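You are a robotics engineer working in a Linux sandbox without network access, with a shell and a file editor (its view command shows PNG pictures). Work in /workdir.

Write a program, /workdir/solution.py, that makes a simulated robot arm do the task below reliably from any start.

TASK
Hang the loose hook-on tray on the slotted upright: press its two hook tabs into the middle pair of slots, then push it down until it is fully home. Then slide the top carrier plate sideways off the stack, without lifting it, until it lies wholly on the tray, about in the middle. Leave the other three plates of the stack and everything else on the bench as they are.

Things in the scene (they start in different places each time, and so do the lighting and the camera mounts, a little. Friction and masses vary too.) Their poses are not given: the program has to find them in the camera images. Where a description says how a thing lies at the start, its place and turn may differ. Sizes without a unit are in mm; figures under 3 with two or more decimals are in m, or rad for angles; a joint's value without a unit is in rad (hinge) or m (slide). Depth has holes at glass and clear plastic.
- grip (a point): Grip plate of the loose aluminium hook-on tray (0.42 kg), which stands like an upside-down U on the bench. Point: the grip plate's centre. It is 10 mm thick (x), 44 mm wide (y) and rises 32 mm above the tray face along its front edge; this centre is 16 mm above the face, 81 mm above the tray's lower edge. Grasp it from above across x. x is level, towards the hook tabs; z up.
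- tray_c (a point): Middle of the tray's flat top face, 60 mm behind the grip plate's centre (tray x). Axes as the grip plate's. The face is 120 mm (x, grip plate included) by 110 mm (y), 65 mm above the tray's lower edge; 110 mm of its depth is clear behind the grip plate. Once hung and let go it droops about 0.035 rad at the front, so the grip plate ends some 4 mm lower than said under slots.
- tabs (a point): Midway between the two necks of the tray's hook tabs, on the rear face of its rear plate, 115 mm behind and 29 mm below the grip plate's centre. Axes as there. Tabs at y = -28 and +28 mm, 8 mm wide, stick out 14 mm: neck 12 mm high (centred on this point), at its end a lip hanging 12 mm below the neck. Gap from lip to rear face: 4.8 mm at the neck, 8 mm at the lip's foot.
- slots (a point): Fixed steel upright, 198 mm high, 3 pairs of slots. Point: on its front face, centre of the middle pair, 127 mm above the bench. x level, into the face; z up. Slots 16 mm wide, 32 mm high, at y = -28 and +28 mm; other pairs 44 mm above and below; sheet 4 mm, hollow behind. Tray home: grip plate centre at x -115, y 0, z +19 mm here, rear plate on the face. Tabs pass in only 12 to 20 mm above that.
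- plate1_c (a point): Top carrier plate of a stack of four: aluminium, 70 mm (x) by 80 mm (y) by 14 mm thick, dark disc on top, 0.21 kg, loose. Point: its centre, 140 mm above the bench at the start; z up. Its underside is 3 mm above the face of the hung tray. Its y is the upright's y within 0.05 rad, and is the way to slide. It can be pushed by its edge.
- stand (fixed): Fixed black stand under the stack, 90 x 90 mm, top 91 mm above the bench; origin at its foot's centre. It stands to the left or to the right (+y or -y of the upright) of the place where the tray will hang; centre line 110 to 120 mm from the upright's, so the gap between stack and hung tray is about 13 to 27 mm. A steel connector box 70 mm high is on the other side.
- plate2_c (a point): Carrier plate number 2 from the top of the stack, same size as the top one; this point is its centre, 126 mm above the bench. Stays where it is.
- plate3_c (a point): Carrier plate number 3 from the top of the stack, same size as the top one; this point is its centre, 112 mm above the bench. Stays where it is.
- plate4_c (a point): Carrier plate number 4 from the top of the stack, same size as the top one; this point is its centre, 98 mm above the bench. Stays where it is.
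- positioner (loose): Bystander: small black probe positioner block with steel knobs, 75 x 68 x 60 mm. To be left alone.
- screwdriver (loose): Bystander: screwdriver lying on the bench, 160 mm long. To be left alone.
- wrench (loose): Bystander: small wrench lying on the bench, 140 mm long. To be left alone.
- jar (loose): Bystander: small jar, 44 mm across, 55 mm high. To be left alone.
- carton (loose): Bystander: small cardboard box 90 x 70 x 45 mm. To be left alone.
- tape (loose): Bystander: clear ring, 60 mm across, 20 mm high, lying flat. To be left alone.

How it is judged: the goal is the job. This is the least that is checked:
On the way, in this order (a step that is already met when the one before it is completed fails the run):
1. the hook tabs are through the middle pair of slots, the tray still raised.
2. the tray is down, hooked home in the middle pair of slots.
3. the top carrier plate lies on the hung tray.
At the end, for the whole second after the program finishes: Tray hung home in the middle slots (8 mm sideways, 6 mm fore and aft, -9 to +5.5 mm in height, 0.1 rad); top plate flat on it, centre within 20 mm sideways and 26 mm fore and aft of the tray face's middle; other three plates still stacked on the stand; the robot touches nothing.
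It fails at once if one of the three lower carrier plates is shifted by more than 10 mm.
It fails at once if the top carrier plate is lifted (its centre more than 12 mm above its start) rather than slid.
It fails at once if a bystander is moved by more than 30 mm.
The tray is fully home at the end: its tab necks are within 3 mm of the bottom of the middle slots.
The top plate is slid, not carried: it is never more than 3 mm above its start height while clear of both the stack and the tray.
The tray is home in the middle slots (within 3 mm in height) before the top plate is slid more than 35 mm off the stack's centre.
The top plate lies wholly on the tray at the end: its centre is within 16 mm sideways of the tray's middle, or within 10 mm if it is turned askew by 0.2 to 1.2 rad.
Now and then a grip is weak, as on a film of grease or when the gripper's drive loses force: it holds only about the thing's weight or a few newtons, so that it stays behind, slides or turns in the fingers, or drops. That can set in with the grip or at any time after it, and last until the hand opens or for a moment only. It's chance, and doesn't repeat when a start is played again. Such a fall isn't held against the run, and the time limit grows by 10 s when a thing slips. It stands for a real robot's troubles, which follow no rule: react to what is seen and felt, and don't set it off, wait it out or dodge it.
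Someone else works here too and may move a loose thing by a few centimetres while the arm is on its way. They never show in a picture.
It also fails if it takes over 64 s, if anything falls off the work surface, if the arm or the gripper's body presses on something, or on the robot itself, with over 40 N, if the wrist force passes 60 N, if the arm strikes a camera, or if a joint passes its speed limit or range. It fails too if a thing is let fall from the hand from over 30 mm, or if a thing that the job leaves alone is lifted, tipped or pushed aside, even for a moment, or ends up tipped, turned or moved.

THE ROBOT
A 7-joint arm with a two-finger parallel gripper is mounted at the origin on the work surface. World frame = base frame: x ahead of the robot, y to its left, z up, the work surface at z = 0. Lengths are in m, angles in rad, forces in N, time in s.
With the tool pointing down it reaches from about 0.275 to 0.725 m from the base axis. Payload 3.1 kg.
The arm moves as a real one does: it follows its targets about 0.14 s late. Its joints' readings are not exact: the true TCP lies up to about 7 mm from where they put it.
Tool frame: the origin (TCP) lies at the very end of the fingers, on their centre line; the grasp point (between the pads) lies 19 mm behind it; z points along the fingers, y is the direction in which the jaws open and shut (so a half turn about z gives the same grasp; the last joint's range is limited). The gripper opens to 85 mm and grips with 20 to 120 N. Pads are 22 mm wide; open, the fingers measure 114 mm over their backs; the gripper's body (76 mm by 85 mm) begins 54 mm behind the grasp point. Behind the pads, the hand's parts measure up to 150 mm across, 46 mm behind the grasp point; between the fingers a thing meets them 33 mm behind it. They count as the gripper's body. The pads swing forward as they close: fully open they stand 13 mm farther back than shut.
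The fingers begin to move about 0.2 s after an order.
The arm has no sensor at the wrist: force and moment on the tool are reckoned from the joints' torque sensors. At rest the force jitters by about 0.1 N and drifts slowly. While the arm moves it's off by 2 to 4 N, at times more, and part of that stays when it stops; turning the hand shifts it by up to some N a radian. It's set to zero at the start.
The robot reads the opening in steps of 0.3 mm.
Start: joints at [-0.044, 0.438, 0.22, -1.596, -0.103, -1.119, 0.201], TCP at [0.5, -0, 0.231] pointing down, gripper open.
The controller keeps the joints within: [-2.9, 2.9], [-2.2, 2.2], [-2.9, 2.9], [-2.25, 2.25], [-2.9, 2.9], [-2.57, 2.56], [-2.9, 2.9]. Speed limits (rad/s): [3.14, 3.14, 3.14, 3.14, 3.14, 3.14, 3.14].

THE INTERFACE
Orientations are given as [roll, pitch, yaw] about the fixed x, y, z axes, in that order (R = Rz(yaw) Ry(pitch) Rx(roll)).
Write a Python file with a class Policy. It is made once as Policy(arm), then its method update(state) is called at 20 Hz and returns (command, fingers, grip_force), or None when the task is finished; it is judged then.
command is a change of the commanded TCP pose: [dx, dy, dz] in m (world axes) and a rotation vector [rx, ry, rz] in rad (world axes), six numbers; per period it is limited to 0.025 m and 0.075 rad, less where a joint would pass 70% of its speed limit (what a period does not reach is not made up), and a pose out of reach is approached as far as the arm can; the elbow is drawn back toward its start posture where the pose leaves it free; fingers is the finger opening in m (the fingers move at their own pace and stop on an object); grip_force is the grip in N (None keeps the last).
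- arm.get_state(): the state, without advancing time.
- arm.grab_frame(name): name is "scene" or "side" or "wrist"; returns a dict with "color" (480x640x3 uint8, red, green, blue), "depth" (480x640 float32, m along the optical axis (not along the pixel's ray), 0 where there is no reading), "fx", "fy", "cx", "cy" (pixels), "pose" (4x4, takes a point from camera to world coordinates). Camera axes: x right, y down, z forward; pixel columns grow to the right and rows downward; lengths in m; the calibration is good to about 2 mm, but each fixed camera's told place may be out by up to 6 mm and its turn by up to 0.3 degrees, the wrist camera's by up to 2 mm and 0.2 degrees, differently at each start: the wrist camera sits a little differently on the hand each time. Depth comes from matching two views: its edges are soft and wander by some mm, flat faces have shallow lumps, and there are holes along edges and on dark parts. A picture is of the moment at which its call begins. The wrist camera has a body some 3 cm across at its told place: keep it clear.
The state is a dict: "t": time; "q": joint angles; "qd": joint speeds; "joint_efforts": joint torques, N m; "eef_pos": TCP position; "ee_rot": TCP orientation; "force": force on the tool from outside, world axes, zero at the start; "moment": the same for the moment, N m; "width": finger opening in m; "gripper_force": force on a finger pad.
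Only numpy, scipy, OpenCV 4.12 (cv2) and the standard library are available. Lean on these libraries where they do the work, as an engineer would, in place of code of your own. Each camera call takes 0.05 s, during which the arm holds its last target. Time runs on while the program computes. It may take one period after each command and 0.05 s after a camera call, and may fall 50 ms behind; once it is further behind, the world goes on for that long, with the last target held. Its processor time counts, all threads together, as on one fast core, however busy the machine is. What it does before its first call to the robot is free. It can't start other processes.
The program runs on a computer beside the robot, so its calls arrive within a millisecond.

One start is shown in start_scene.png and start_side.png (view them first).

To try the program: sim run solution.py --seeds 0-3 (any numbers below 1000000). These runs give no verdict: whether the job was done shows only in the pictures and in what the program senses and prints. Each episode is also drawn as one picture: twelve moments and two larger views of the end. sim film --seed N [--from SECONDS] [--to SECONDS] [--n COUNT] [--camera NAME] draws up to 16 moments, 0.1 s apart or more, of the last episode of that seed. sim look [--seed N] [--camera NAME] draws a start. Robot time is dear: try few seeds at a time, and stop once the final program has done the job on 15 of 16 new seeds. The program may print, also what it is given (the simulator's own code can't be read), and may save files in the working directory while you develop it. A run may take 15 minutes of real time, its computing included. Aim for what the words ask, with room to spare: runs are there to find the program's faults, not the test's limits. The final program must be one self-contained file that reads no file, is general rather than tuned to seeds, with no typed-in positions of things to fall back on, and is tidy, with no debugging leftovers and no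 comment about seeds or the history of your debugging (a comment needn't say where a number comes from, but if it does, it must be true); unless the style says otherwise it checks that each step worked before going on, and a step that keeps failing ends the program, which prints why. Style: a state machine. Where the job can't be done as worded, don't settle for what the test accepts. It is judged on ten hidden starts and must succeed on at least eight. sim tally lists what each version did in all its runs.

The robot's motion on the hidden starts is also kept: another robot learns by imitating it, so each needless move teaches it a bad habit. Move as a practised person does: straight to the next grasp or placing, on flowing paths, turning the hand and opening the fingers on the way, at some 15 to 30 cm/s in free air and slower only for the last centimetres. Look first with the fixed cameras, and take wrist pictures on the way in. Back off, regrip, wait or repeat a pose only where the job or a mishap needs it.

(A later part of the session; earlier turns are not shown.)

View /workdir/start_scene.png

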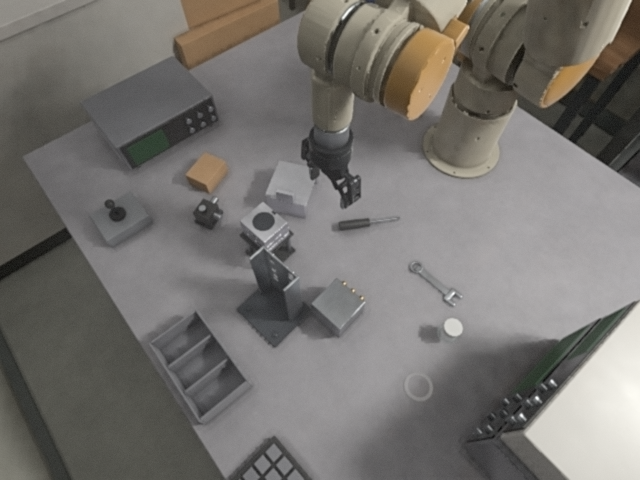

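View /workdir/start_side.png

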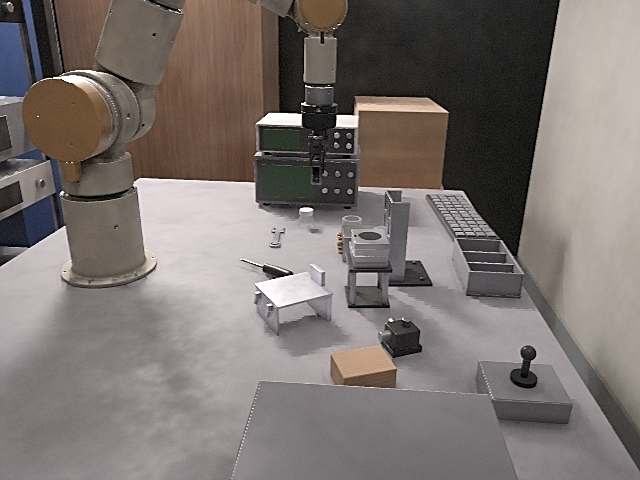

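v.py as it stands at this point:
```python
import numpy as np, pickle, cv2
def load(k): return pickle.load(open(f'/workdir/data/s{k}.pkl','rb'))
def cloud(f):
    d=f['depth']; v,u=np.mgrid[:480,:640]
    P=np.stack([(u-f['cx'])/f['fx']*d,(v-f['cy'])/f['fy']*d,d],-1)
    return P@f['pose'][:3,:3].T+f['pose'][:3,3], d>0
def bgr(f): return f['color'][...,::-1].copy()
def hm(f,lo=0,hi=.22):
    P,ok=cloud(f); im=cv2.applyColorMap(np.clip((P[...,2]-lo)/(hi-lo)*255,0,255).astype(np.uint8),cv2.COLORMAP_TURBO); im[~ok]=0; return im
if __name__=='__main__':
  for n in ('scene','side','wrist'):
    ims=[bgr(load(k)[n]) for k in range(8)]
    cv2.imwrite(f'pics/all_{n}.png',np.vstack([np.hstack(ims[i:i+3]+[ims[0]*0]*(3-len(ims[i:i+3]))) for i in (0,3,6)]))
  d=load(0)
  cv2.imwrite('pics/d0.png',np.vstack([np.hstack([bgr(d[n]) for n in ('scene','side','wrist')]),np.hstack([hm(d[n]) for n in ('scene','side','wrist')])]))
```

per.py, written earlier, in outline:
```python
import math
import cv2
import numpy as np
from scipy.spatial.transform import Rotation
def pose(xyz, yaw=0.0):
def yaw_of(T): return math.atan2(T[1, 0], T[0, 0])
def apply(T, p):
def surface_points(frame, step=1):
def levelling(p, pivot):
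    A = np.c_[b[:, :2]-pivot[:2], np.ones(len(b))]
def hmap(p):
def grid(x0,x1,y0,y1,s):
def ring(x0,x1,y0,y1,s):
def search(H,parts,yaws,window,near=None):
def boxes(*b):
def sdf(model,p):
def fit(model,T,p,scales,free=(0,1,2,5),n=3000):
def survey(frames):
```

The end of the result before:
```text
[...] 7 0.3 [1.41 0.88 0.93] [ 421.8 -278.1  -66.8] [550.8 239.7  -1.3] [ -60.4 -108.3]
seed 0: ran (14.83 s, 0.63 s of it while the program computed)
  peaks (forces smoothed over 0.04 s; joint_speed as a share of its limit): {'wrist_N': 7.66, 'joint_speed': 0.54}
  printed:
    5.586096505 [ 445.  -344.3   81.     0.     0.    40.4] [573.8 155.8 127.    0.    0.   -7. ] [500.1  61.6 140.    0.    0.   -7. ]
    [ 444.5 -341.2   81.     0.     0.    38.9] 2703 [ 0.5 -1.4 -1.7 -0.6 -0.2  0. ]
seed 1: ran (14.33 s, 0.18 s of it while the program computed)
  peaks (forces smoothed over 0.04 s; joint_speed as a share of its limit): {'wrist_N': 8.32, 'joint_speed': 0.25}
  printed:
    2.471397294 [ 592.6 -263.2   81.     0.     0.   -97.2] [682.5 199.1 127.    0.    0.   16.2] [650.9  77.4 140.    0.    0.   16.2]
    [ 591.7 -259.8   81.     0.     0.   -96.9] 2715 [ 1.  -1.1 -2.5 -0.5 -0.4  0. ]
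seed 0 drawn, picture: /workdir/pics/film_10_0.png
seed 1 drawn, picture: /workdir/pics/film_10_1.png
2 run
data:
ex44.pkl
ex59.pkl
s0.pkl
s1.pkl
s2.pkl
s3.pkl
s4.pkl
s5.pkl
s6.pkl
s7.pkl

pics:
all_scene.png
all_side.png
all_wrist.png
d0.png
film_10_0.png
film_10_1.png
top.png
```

```bash
cd /workdir; cat > t3.py <<'E'
from v import *; from per import *
np.set_printoptions(suppress=True,linewidth=200,precision=1)
for k in (44,59):
    est,log,pics=pickle.load(open(f'data/ex{k}.pkl','rb'))
    P={n:f for n,st,f in pics}
    names=['a0','a2','a3','g1','u0','u1','u2','u3','us']
    ims=[bgr(P[n]) for n in names]
    cv2.imwrite(f'pics/e{k}.png',np.vstack([np.hstack(ims[i:i+3]) for i in (0,3,6)]))
    ims=[hm(P[n]) for n in names]
    cv2.imwrite(f'pics/e{k}d.png',np.vstack([np.hstack(ims[i:i+3]) for i in (0,3,6)]))
    for st,ref,p in log[::4]:
        print(round(st['t'],2),ref[:3]*1000,(st['eef_pos']-ref[:3])*1000,np.degrees([(st['ee_rot'][0]%(2*np.pi))-np.pi,st['ee_rot'][1],st['ee_rot'][2]-ref[3]]),st['force'],st['moment']*10,round(st['width']*1000,1),round(st['gripper_force']),st['q'][[0,6]].round(2))
E
python3 t3.py
```

View /workdir/pics/e44.png

View /workdir/pics/e59.png

View /workdir/pics/e59d.png

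```text
0.0 [496.    0.7 225.7] [0. 0. 0.] [0.  0.8 0. ] [0. 0. 0.] [-0. -0. -0.] 85.3 0 [-0.   0.2]
0.93 [494.2 -11.2 224.2] [ 3.5 10.5  2.4] [0.  0.  1.5] [ 0.4 -1.1 -0.5] [-2.2 -0.4 -0.2] 85.3 0 [-0.   0.2]
1.13 [489.5 -42.9 220. ] [ 8.1 31.   8.4] [-0.1 -0.6  4.5] [ 0.7  1.5 -1.1] [ 1.1 -0.3 -0. ] 85.0 0 [-0.1  0.2]
1.33 [482.8 -88.8 213.9] [10.8 41.5 13.3] [-0.1 -1.   6.1] [-1.   0.7  0.6] [1.  1.6 0.5] 85.0 0 [-0.1  0.2]
1.53 [ 474.7 -143.2  206.7] [10.1 48.7 13.6] [-0.1 -0.8  7.1] [-0.9  0.4  0.2] [0.6 1.9 0.5] 85.0 0 [-0.2  0.2]
1.73 [ 466.3 -200.5  199.1] [ 9.2 51.8 13.1] [-0.1 -0.7  7.5] [ 1.6  0.5 -1.7] [ 0.3 -1.9 -0.4] 85.0 0 [-0.3  0.2]
1.93 [ 458.2 -254.9  191.9] [ 9.2 49.4 12.7] [-0.1 -0.7  7.1] [ 2.   0.3 -0.7] [ 0.4 -2.6 -0.4] 85.0 0 [-0.4  0.2]
2.18 [ 450.  -310.2  184.5] [10.7 47.4 12.3] [ 0.  -0.9  6.8] [ 2.1  3.5 -0.8] [ 2.5 -2.5 -0.3] 85.0 0 [-0.5  0.3]
2.43 [ 445.5 -341.2  180.4] [ 4.8 22.7  7.9] [ 0.  -0.8  3. ] [ 0.1 -1.6 -1.5] [-1.9 -0.5 -0.6] 85.0 0 [-0.6  0.3]
2.63 [ 445.  -344.3  180. ] [3.6 1.9 6.1] [-0.  -0.9  0.3] [ 3.2 -2.6 -0.8] [-3.5 -5.2 -1.2] 85.0 0 [-0.6  0.3]
2.83 [ 445.  -344.3  180. ] [ 4.7 -0.1  5. ] [-0.  -0.8 -0. ] [ 2.5 -1.6 -1. ] [-2.6 -3.5 -1.1] 85.0 0 [-0.6  0.4]
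3.03 [ 445.  -344.3  180. ] [ 4.9 -0.4  3.7] [-0.  -0.7 -0. ] [ 3.4 -1.5 -2. ] [-2.2 -4.8 -1.1] 85.0 0 [-0.6  0.4]
3.28 [ 445.  -344.3  165.7] [ 3.9 -0.5 19.5] [-0.1 -0.7 -0.1] [ 3.8 -1.8 -0.9] [-2.9 -5.9 -1.4] 85.0 0 [-0.6  0.4]
3.48 [ 445.  -344.3  139.3] [ 4.9 -1.6 33.7] [ 0.  -1.1 -0.1] [ 0.9 -0.7  1.4] [-0.8 -1.4 -0.3] 72.7 0 [-0.6  0.4]
3.68 [ 445.  -344.3  125. ] [ 3.5 -0.3 19.2] [-0.1 -0.7 -0.1] [ 1.5 -1.2 -1.7] [-2.  -1.6 -0.7] 45.3 0 [-0.6  0.4]
3.88 [ 445.  -344.3  125. ] [ 3.4 -0.3  6.2] [-0.1 -0.7 -0.1] [ 1.6 -2.6 -1.3] [-4.  -2.  -1.4] 45.0 0 [-0.6  0.4]
4.08 [ 445.  -344.3  125. ] [ 3.8 -0.6  5. ] [-0.1 -0.7 -0.1] [ 0.9 -1.3 -0.7] [-1.8 -1.2 -0.7] 45.0 0 [-0.6  0.4]
4.33 [ 444.9 -343.9  118.2] [ 3.5 -0.7 10.4] [-0.1 -0.6  0.1] [ 1.4 -1.1 -0.9] [-1.7 -1.9 -0.6] 45.0 0 [-0.7  0.4]
4.53 [ 444.6 -342.5   96.2] [ 5.8 -3.3 28.5] [ 0.  -1.2  0.4] [ 1.8 -2.   1.3] [-3.1 -2.8 -1.1] 45.0 0 [-0.7  0.4]
4.73 [ 444.4 -341.1   74.2] [ 4.6 -2.3 25.8] [ 0.1 -0.8  0.4] [ 1.4 -1.4 -0.3] [-1.9 -1.9 -0.7] 45.0 0 [-0.7  0.4]
4.93 [ 444.3 -340.6   67.4] [ 2.8 -1.9 10.9] [-0.  -0.7 -0.1] [ 1.7 -0.9 -2.1] [-1.5 -1.7 -0.6] 45.0 0 [-0.7  0.5]
5.13 [ 444.3 -340.6   67.4] [ 3.2 -1.7  5.9] [-0.1 -0.8 -0.1] [ 0.9 -2.2 -1. ] [-3.4 -1.  -0.9] 45.0 0 [-0.6  0.5]
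5.33 [ 444.3 -340.6   67.4] [ 3.5 -0.7  5.1] [-0.2 -0.7 -0. ] [ 0.7 -1.9 -1.6] [-3.  -0.3 -0.8] 45.0 0 [-0.6  0.5]
5.58 [ 444.3 -340.6   67.4] [4.8 1.5 4.2] [-0.1 -0.6  0.2] [ 1.2 -2.3 -1. ] [-3.8 -1.1 -1.2] 45.0 0 [-0.6  0.5]
5.78 [ 444.3 -340.6   67.4] [3.6 0.5 3.8] [-0.1 -0.6  0. ] [ 1.4 -2.4 -1.3] [-3.9 -1.9 -1.2] 16.6 0 [-0.7  0.5]
5.98 [ 444.3 -340.6   67.4] [ 3.5 -0.1  4.7] [-0.1 -0.7 -0. ] [ 1.8 -2.  -5. ] [-3.5 -1.8 -1.2] 7.7 99 [-0.7  0.5]
6.18 [ 444.3 -340.6   67.4] [ 3.6 -0.4  5.2] [-0.1 -0.7 -0.1] [ 2.1 -1.7 -6.5] [-4.  -1.2 -1. ] 7.7 99 [-0.7  0.5]
6.43 [ 444.3 -340.6   75.7] [ 4.  -0.7 -2.8] [-0.  -0.8 -0.1] [ 2.3 -1.5 -6.4] [-3.6 -1.4 -0.9] 7.7 99 [-0.7  0.5]
6.63 [ 444.3 -340.6  104. ] [  2.5   0.3 -22.2] [-0.1 -0.6 -0. ] [ 1.4 -0.7 -6.4] [-2.5 -0.4 -0.6] 7.7 99 [-0.7  0.5]
6.83 [ 444.3 -340.6  136.5] [  3.2  -1.7 -23.5] [-0.2 -0.9  0. ] [ 1.1 -1.3 -7.3] [-3.4  0.8 -0.7] 7.7 99 [-0.7  0.5]
7.03 [ 444.3 -340.6  156.4] [  3.3  -2.  -11.6] [-0.2 -1.  -0. ] [ 1.6 -2.8 -6.9] [-5.4  0.5 -1.3] 7.7 99 [-0.7  0.5]
7.23 [ 444.3 -340.6  157.4] [ 4.2 -1.7  5. ] [-0.1 -1.  -0.1] [ 2.5 -0.1 -4.9] [-1.1 -2.  -0.3] 7.7 99 [-0.7  0.5]
7.43 [ 444.3 -340.6  157.4] [ 3.7 -0.7  5.2] [-0.1 -0.8 -0. ] [ 2.7 -1.8 -6.1] [-4.1 -2.1 -1.1] 7.7 99 [-0.7  0.5]
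7.63 [ 444.1 -339.8  157.4] [ 4.3 -1.   5. ] [ 0.  -0.7  0.1] [ 3.3 -1.  -6.1] [-2.8 -3.  -0.7] 7.7 99 [-0.7  0.5]
7.93 [ 436.2 -304.9  157.4] [  9.5 -33.    6.3] [-0.1 -0.8  2. ] [ 3.  -3.8 -7. ] [-6.6 -2.3 -1.2] 7.7 99 [-0.7  0.5]
8.13 [ 425.8 -258.3  157.4] [ 12.6 -46.3   6.7] [-0.1 -0.8  3.4] [ 2.5 -2.7 -5.4] [-4.8 -2.  -1.1] 7.7 99 [-0.6  0.6]
8.33 [ 412.3 -198.6  157.4] [ 16.2 -58.3   7.1] [-0.1 -0.8  4.5] [ 2.  -4.8 -3. ] [-7.6 -2.1 -2. ] 7.7 99 [-0.5  0.7]
8.53 [ 397.  -130.7  157.4] [ 18.8 -65.7   7.5] [-0.1 -0.9  5.2] [ 3.4 -1.6 -6.2] [-3.3 -3.2 -0.8] 7.7 99 [-0.4  0.9]
8.73 [380.9 -59.1 157.4] [ 20.3 -68.6   7.8] [-0.  -0.9  5.5] [ 3.9 -2.7 -5.7] [-4.8 -3.4 -1.3] 7.7 99 [-0.2  1.1]
8.93 [365.1  11.2 157.4] [ 20.7 -67.1   8.1] [ 0.1 -0.9  5.5] [ 1.1 -4.1 -5.2] [-7.   0.2 -2. ] 7.7 99 [-0.   1.4]
9.13 [350.6  75.6 157.4] [ 19.6 -61.5   8.2] [ 0.1 -0.8  5. ] [ 1.2 -4.9 -5. ] [-10.1   1.5  -2.7] 7.7 99 [0.2 1.7]
9.33 [338.5 129.3 157.4] [ 18.  -52.1   8.4] [ 0.2 -0.8  4.2] [ 2.9 -3.3 -5.2] [-5.3 -2.8 -1.2] 7.7 100 [0.4 1.9]
9.53 [329.9 167.6 157.4] [ 13.8 -38.2   8.8] [ 0.4 -0.5  2.8] [ 3.2 -5.  -5.9] [-8.2 -2.6 -1.9] 7.7 100 [0.5 2.2]
9.73 [325.8 185.7 157.4] [  9.8 -18.4   9.5] [ 0.4 -0.3  1.2] [ 2.7 -5.4 -5.8] [-9.4 -2.  -2.3] 7.7 100 [0.6 2.3]
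9.93 [325.7 186.5 157.4] [ 5.8 -2.6  9.1] [ 0.3 -0.3 -0.1] [ 1.7 -5.5 -2.9] [-9.8 -2.  -2.4] 7.7 100 [0.6 2.4]
10.13 [325.7 186.5 157.4] [ 4.6 -1.8  6.6] [ 0.1 -0.6 -0.3] [ 2.5 -5.5 -3.4] [-9.  -2.5 -1.9] 7.7 100 [0.6 2.4]
10.33 [325.7 186.5 157.4] [ 4.2 -1.1  5.8] [-0.  -0.7 -0.2] [ 2.6 -5.8 -3.6] [-9.8 -2.8 -2.1] 7.7 100 [0.6 2.4]
10.58 [344.3 184.2 155.4] [-14.1   1.8   7.6] [-0.1 -0.8 -0. ] [ 1.1 -6.4 -3.5] [-10.5  -0.9  -2.2] 7.7 100 [0.6 2.4]
10.78 [367.5 181.3 152.8] [-17.2   4.2   7.8] [-0.  -0.8  0.2] [ 1.3 -4.2 -3.7] [-6.6 -0.7 -1.5] 7.7 100 [0.6 2.4]
10.98 [375.3 180.3 152. ] [-2.7  0.3  5.7] [-0.1 -0.8 -0.1] [ 3.3 -4.6 -6.7] [-6.9 -1.9 -1.4] 7.7 100 [0.6 2.3]
11.18 [375.3 180.3 152. ] [ 3.5 -0.9  5.2] [-0.1 -0.8 -0.1] [ 1.4 -5.1 -7. ] [-7.8  0.9 -2. ] 7.7 100 [0.5 2.3]
11.38 [375.9 180.3 152. ] [ 2.9 -0.4  5.2] [-0.1 -0.8  0. ] [ 0.5 -5.  -7.2] [-7.4  2.1 -2. ] 7.7 100 [0.5 2.3]
11.63 [390.2 178.5 152. ] [-8.6  1.   6.1] [-0.1 -0.8  0. ] [-0.7 -5.1 -5.9] [-7.6  3.4 -2.1] 7.7 100 [0.5 2.3]
11.83 [402.8 176.9 152. ] [-6.9  0.9  5.9] [-0.  -0.7 -0.1] [ 2.6 -4.9 -6.8] [-7.4 -1.4 -1.6] 7.7 100 [0.5 2.3]
12.03 [405.1 176.7 152. ] [ 2.3 -0.7  5.3] [-0.  -0.8 -0.1] [ 3.8 -5.6 -7.1] [-8.3 -2.9 -1.8] 7.7 100 [0.5 2.3]
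12.23 [405.1 176.7 152. ] [ 3.7 -0.8  5.3] [-0.1 -0.8 -0.1] [ 3.1 -4.9 -6.6] [-7.7 -2.2 -1.6] 7.7 100 [0.5 2.3]
12.48 [408.9 176.2 152. ] [0.1 0.  5.3] [-0.1 -0.8  0. ] [ 3.  -4.6 -6. ] [-7.1 -2.1 -1.4] 7.7 100 [0.5 2.3]
12.68 [420.5 174.7 152. ] [-6.9  0.7  6.1] [-0.  -0.8 -0. ] [ 2.2 -4.9 -6.2] [-7.5 -1.  -1.6] 7.7 100 [0.5 2.3]
12.88 [429.4 173.7 152. ] [-3.7  0.2  5.5] [-0.  -0.8 -0.1] [ 3.  -4.3 -5.2] [-6.8 -2.6 -1.3] 7.7 100 [0.4 2.3]
13.08 [429.9 173.6 152. ] [ 3.5 -0.9  5.3] [-0.1 -0.8 -0.1] [ 4.1 -5.1 -4.4] [-8.3 -4.7 -1.5] 7.7 100 [0.4 2.3]
13.28 [429.9 173.6 152. ] [ 3.8 -0.6  5.3] [-0.1 -0.8 -0. ] [ 3.  -5.8 -4.9] [-9.1 -2.9 -1.9] 7.7 100 [0.4 2.3]
0.0 [496.    0.7 225.7] [0. 0. 0.] [0.  0.8 0. ] [0. 0. 0.] [ 0.  -0.1  0. ] 85.3 0 [-0.   0.2]
0.48 [499.3  -8.4 224.2] [-1.4  8.   2.4] [0.1 0.  0.1] [0.3 1.4 0.6] [ 0.2 -0.3  1.5] 85.3 0 [-0.   0.2]
0.68 [508.2 -32.7 220. ] [-7.2 25.1  8.6] [ 0.  -0.5  0.9] [ 0.3  1.8 -0. ] [0.6 0.6 1.2] 85.0 0 [-0.1  0.2]
0.88 [521.  -67.8 213.9] [-6.9 32.5 12. ] [-0.  -1.   0.9] [-0.4  2.7 -0.2] [0.7 0.6 1.9] 85.0 0 [-0.1  0.1]
1.08 [ 536.3 -109.4  206.7] [-9.3 35.5 12.1] [-0.1 -1.   0.8] [0.5 0.4 1. ] [-0.2 -0.4  0.6] 85.0 0 [-0.2  0.1]
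1.28 [ 552.3 -153.2  199.1] [-10.3  37.3  12.2] [-0.1 -0.9  0.8] [0.6 1.6 1.1] [ 0.1 -0.6  1.5] 85.0 0 [-0.2  0.1]
1.48 [ 567.6 -194.8  191.9] [-10.   35.1  11.5] [-0.1 -0.9  0.7] [0.5 0.3 1.8] [-0.5 -1.2  0.5] 85.0 0 [-0.3  0. ]
1.73 [ 583.1 -237.2  184.5] [-9.9 33.6 10.8] [-0.1 -0.8  0.8] [-0.8  3.6  1.2] [1.8 0.6 1.3] 85.0 0 [-0.4 -0. ]
1.98 [ 591.8 -260.9  180.4] [-3.2 12.1  5.8] [-0.1 -0.8 -0. ] [1.3 0.2 1.4] [-1.2 -1.7  1.3] 85.0 0 [-0.5 -0.1]
2.18 [ 592.6 -263.2  180. ] [2.7 1.5 5.2] [-0.1 -0.8 -0.1] [-0.8 -0.1 -1.6] [-0.   1.3  0. ] 85.0 0 [-0.5 -0.1]
2.38 [ 592.6 -263.2  180. ] [ 4.  -0.5  5. ] [-0.  -0.8 -0. ] [ 0.2  1.6 -1. ] [0.8 1.  1.3] 85.0 0 [-0.5 -0.1]
2.58 [ 592.6 -263.2  180. ] [ 4.6 -0.5  5. ] [-0.  -0.8  0. ] [-0.4  1.8 -0.9] [0.7 1.3 1.5] 85.0 0 [-0.5 -0.1]
2.83 [ 592.6 -263.2  165.7] [ 4.4 -0.9 18.5] [-0.  -0.7 -0.1] [-0.6  2.5 -1.4] [1.  1.4 1.7] 85.0 0 [-0.5 -0.1]
3.03 [ 592.6 -263.2  139.3] [ 6.1  0.6 33.4] [-0.  -1.1  0.1] [1.2 2.3 1.6] [ 0.5 -0.7  1.5] 72.7 0 [-0.5 -0.1]
3.23 [ 592.6 -263.2  125. ] [ 3.  -1.1 18. ] [ 0.  -0.7 -0.1] [ 1.   1.  -0.4] [ 0.1 -0.2  1.1] 45.3 0 [-0.5 -0. ]
3.43 [ 592.6 -263.2  125. ] [ 2.8 -1.6  5.7] [-0.  -0.6 -0.2] [-0.9  1.6  0.5] [ 0.2 -0.2  1.1] 45.0 0 [-0.5 -0. ]
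3.63 [ 592.6 -263.2  125. ] [ 3.1 -2.2  5.6] [-0.1 -0.7 -0.2] [ 0.4  2.1 -0.1] [0.6 0.3 1.8] 45.0 0 [-0.5 -0. ]
3.88 [ 592.5 -262.8  118.2] [ 3.9 -1.2 11.9] [-0.1 -0.7 -0.1] [ 0.   2.7 -0.6] [1.  0.8 2.1] 45.0 0 [-0.5 -0. ]
4.08 [ 592.  -261.3   96. ] [ 6.3 -2.  27.5] [-0.1 -1.1 -0.1] [-0.2  3.3 -0.9] [1.5 1.7 2.7] 45.0 0 [-0.5 -0. ]
4.28 [ 591.5 -259.9   73.8] [ 4.  -2.7 25. ] [ 0.  -0.8 -0.3] [-1.1  1.5 -0.1] [0.1 0.5 1.3] 45.0 0 [-0.5 -0. ]
4.48 [ 591.3 -259.4   67. ] [ 3.5 -0.8 10.7] [ 0.  -0.7 -0.1] [-0.6 -0.3 -1.4] [ 0.3  1.1 -0.4] 45.0 0 [-0.5 -0. ]
4.68 [ 591.3 -259.4   67. ] [ 4.1 -0.6  5.8] [-0.  -0.8 -0.1] [-0.7  0.5 -0.6] [0.3 1.1 0.1] 45.0 0 [-0.5 -0. ]
4.88 [ 591.3 -259.4   67. ] [ 4.  -0.8  5.6] [-0.1 -0.8 -0.1] [-0.4  0.4 -0.2] [0.1 0.5 0.3] 45.0 0 [-0.5 -0. ]
5.13 [ 591.3 -259.4   67. ] [ 3.6 -0.9  5.4] [-0.1 -0.7 -0.1] [-0.1  0.5  0.1] [0.1 0.3 0.4] 45.0 0 [-0.5 -0. ]
5.33 [ 591.3 -259.4   67. ] [ 3.6 -0.7  5.3] [-0.1 -0.7 -0. ] [-0.5  0.9  0.2] [0.  0.1 0.7] 16.6 0 [-0.5 -0. ]
5.53 [ 591.3 -259.4   67. ] [4.5 0.  5.5] [-0.1 -0.8  0. ] [-1.1 -0.1  6.3] [ 1.6  1.3 -0.2] 7.7 101 [-0.5 -0. ]
5.73 [ 591.3 -259.4   67. ] [4.5 0.  5.5] [-0.1 -0.8  0. ] [-1.7 -0.4  7.6] [ 0.9  1.4 -0.6] 7.7 101 [-0.5 -0. ]
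5.98 [ 591.3 -259.4   75.3] [ 4.5  0.1 -2.8] [-0.1 -0.8  0.1] [-2.7 -0.8  8.9] [-0.   2.6 -0.8] 7.7 101 [-0.5 -0. ]
6.18 [ 591.3 -259.4  103.6] [  1.3   3.4 -27.6] [ 0.1 -0.2  0.2] [-2.3  1.3 -7.8] [ 4.7  1.6 -0.6] 7.7 98 [-0.5 -0. ]
6.38 [ 591.3 -259.4  136.1] [  4.   -0.5 -24.9] [-0.2 -0.7  0. ] [-0.7 -0.4 -4.1] [ 1.1 -0.6 -0.1] 7.7 98 [-0.5 -0. ]
6.58 [ 591.3 -259.4  156. ] [  4.2  -0.6 -12.9] [-0.2 -0.8  0. ] [ 1.7  1.7 -4.8] [ 2.6 -0.1  2. ] 7.7 98 [-0.5 -0. ]
6.78 [ 591.3 -259.4  157. ] [ 4.8 -1.   4.3] [-0.2 -0.9 -0. ] [ 0.9  0.9 -3.3] [ 1.8 -0.8  1.3] 7.7 98 [-0.5 -0. ]
6.98 [ 591.3 -259.4  157. ] [ 3.6 -0.5  4.8] [-0.  -0.7 -0. ] [ 1.8  1.5 -4.5] [ 2.1 -0.9  2.1] 7.7 98 [-0.5 -0. ]
7.18 [ 591.1 -258.8  157. ] [ 3.9 -0.9  4.7] [ 0.  -0.7 -0.2] [ 1.3  0.9 -4.6] [ 2.  -0.7  1.6] 7.7 98 [-0.5 -0. ]
7.48 [ 581.2 -233.   157. ] [ 11.5 -25.6   6.8] [-0.1 -0.8 -6.3] [-0.6  0.4 -4.1] [0.7 0.5 1.2] 7.7 98 [-0.5 -0.1]
7.68 [ 568.  -198.7  157. ] [ 14.6 -38.2   7.5] [-0.2 -0.8 -9.7] [ 2.2 -0.4 -4. ] [ 1.3 -0.8  1. ] 7.7 98 [-0.5 -0.1]
7.88 [ 551.2 -154.7  157. ] [ 18.8 -47.2   7.9] [ -0.2  -0.8 -12.3] [ 1.9 -0.7 -5.2] [1.4 0.4 0.1] 7.7 98 [-0.5 -0.2]
8.08 [ 532.  -104.6  157. ] [ 21.8 -52.7   8.4] [ -0.3  -0.8 -14. ] [ 1.3  1.9 -3.9] [2.  0.  1.9] 7.7 98 [-0.4 -0.4]
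8.28 [511.8 -51.8 157. ] [ 23.5 -54.9   8.8] [ -0.3  -0.8 -14.7] [ 0.6  0.6 -3.5] [1.9 0.3 0.5] 7.7 98 [-0.4 -0.6]
8.48 [491.9   0.  157. ] [ 24.  -53.9   9.1] [ -0.3  -0.7 -14.5] [ 2.4  2.9 -3.3] [2.7 0.1 0.8] 7.7 98 [-0.3 -0.7]
8.68 [473.8  47.5 157. ] [ 23.2 -49.5   9.3] [ -0.4  -0.7 -13.3] [ 1.7  2.8 -4.9] [1.6 1.7 0.3] 7.7 98 [-0.2 -0.9]
8.88 [458.6  87.1 157. ] [ 20.9 -41.9   9.4] [ -0.4  -0.6 -11.2] [ 0.9  4.  -4.1] [2.2 1.8 0.6] 7.7 98 [-0.2 -1. ]
9.08 [447.8 115.3 157. ] [ 17.3 -31.1   9.5] [-0.4 -0.6 -8.2] [ 3.   3.3 -4.8] [ 1.2  1.6 -1.9] 7.7 98 [-0.1 -1.1]
9.28 [442.7 128.7 157. ] [ 12.2 -17.    9.5] [-0.4 -0.6 -4.2] [-0.2  7.  -5.3] [1.3 2.7 0.6] 7.7 98 [-0.1 -1.2]
9.48 [442.4 129.3 157. ] [ 6.5 -1.9  8.7] [-0.4 -0.7 -0.5] [ 1.8  5.  -4.9] [ 1.7  1.4 -0.9] 7.7 98 [-0.  -1.2]
9.68 [442.4 129.3 157. ] [ 2.9 -2.6  6.8] [-0.  -0.6 -0.1] [ 1.1  5.  -3.9] [ 1.   2.4 -1.3] 7.7 98 [ 0.  -1.2]
9.88 [443.4 129.5 156.9] [ 3.  -1.3  6. ] [-0.1 -0.7 -0.1] [-0.2  5.1 -3.6] [1.6 2.2 0.3] 7.7 98 [ 0.  -1.2]
10.13 [466.5 136.2 154.5] [-14.6  -5.    7.8] [-0.3 -0.9 -0.1] [ 0.4  4.4 -2.8] [ 1.7  1.9 -0.4] 7.7 98 [ 0.  -1.2]
10.33 [486.9 142.2 152.4] [-13.9  -3.8   7. ] [-0.2 -1.1 -0.2] [ 0.5  4.8 -4.9] [ 0.4  2.  -0.3] 7.7 98 [ 0.1 -1.2]
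10.53 [490.5 143.2 152. ] [1.  0.6 4.6] [-0.2 -1.1 -0.2] [ 1.9  7.2 -4.3] [ 2.3  1.  -0.6] 7.7 98 [ 0.1 -1.2]
10.73 [490.5 143.2 152. ] [ 3.9 -0.9  5.2] [-0.1 -0.7 -0. ] [ 1.4  5.5 -4.8] [ 0.6  2.5 -1.5] 7.7 98 [ 0.1 -1.2]
10.98 [495.  144.5 152. ] [-0.1 -2.1  5.8] [-0.1 -0.7 -0. ] [ 2.2  5.6 -4.8] [ 0.7  1.7 -1.9] 7.7 98 [ 0.1 -1.3]
11.18 [508.4 148.4 152. ] [-8.7 -4.2  5.7] [-0.  -0.8 -0.1] [ 1.3  5.  -4.3] [ 0.7  2.5 -1.5] 7.7 98 [ 0.1 -1.3]
11.38 [518.7 151.4 152. ] [-5.6 -2.4  5. ] [ 0.  -0.9 -0.1] [ 2.1  5.  -4.5] [ 0.8  1.9 -1.6] 7.7 98 [ 0.1 -1.3]
11.58 [519.3 151.6 152. ] [ 3.1 -0.5  5. ] [-0.  -0.9 -0.1] [ 2.5  4.6 -4.9] [ 0.8  1.5 -1.6] 7.7 98 [ 0.1 -1.3]
11.78 [519.3 151.6 152. ] [ 4.5 -1.7  5.8] [-0.1 -0.6  0.1] [ 1.2  3.8 -6. ] [-0.6  2.1 -0.9] 7.7 98 [ 0.1 -1.3]
12.03 [525.5 153.4 152. ] [-2.  -2.8  5.7] [-0.1 -0.7 -0. ] [ 1.6  3.2 -5.6] [-0.6  1.9 -1.2] 7.7 98 [ 0.1 -1.3]
12.23 [537.  156.8 152. ] [-6.7 -3.3  5.6] [-0.  -0.9 -0.1] [ 0.3  5.1 -4.7] [ 0.7  1.9 -0.2] 7.7 98 [ 0.1 -1.3]
12.43 [543.3 158.6 152. ] [-1.6 -3.7  5.1] [ 0.  -0.8 -0.3] [-0.4  3.4 -2.9] [1.7 2.  0.7] 7.7 98 [ 0.1 -1.3]
12.63 [543.3 158.6 152. ] [ 3.6 -0.6  5.1] [-0.  -0.8 -0.1] [-0.2  5.4 -2.1] [2.6 1.9 0.4] 7.7 98 [ 0.1 -1.3]
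12.83 [543.3 158.6 152. ] [ 4.4 -0.   5.8] [-0.1 -0.7  0.2] [-0.   5.3 -2.8] [2.3 2.  0.1] 7.7 98 [ 0.1 -1.3]
```

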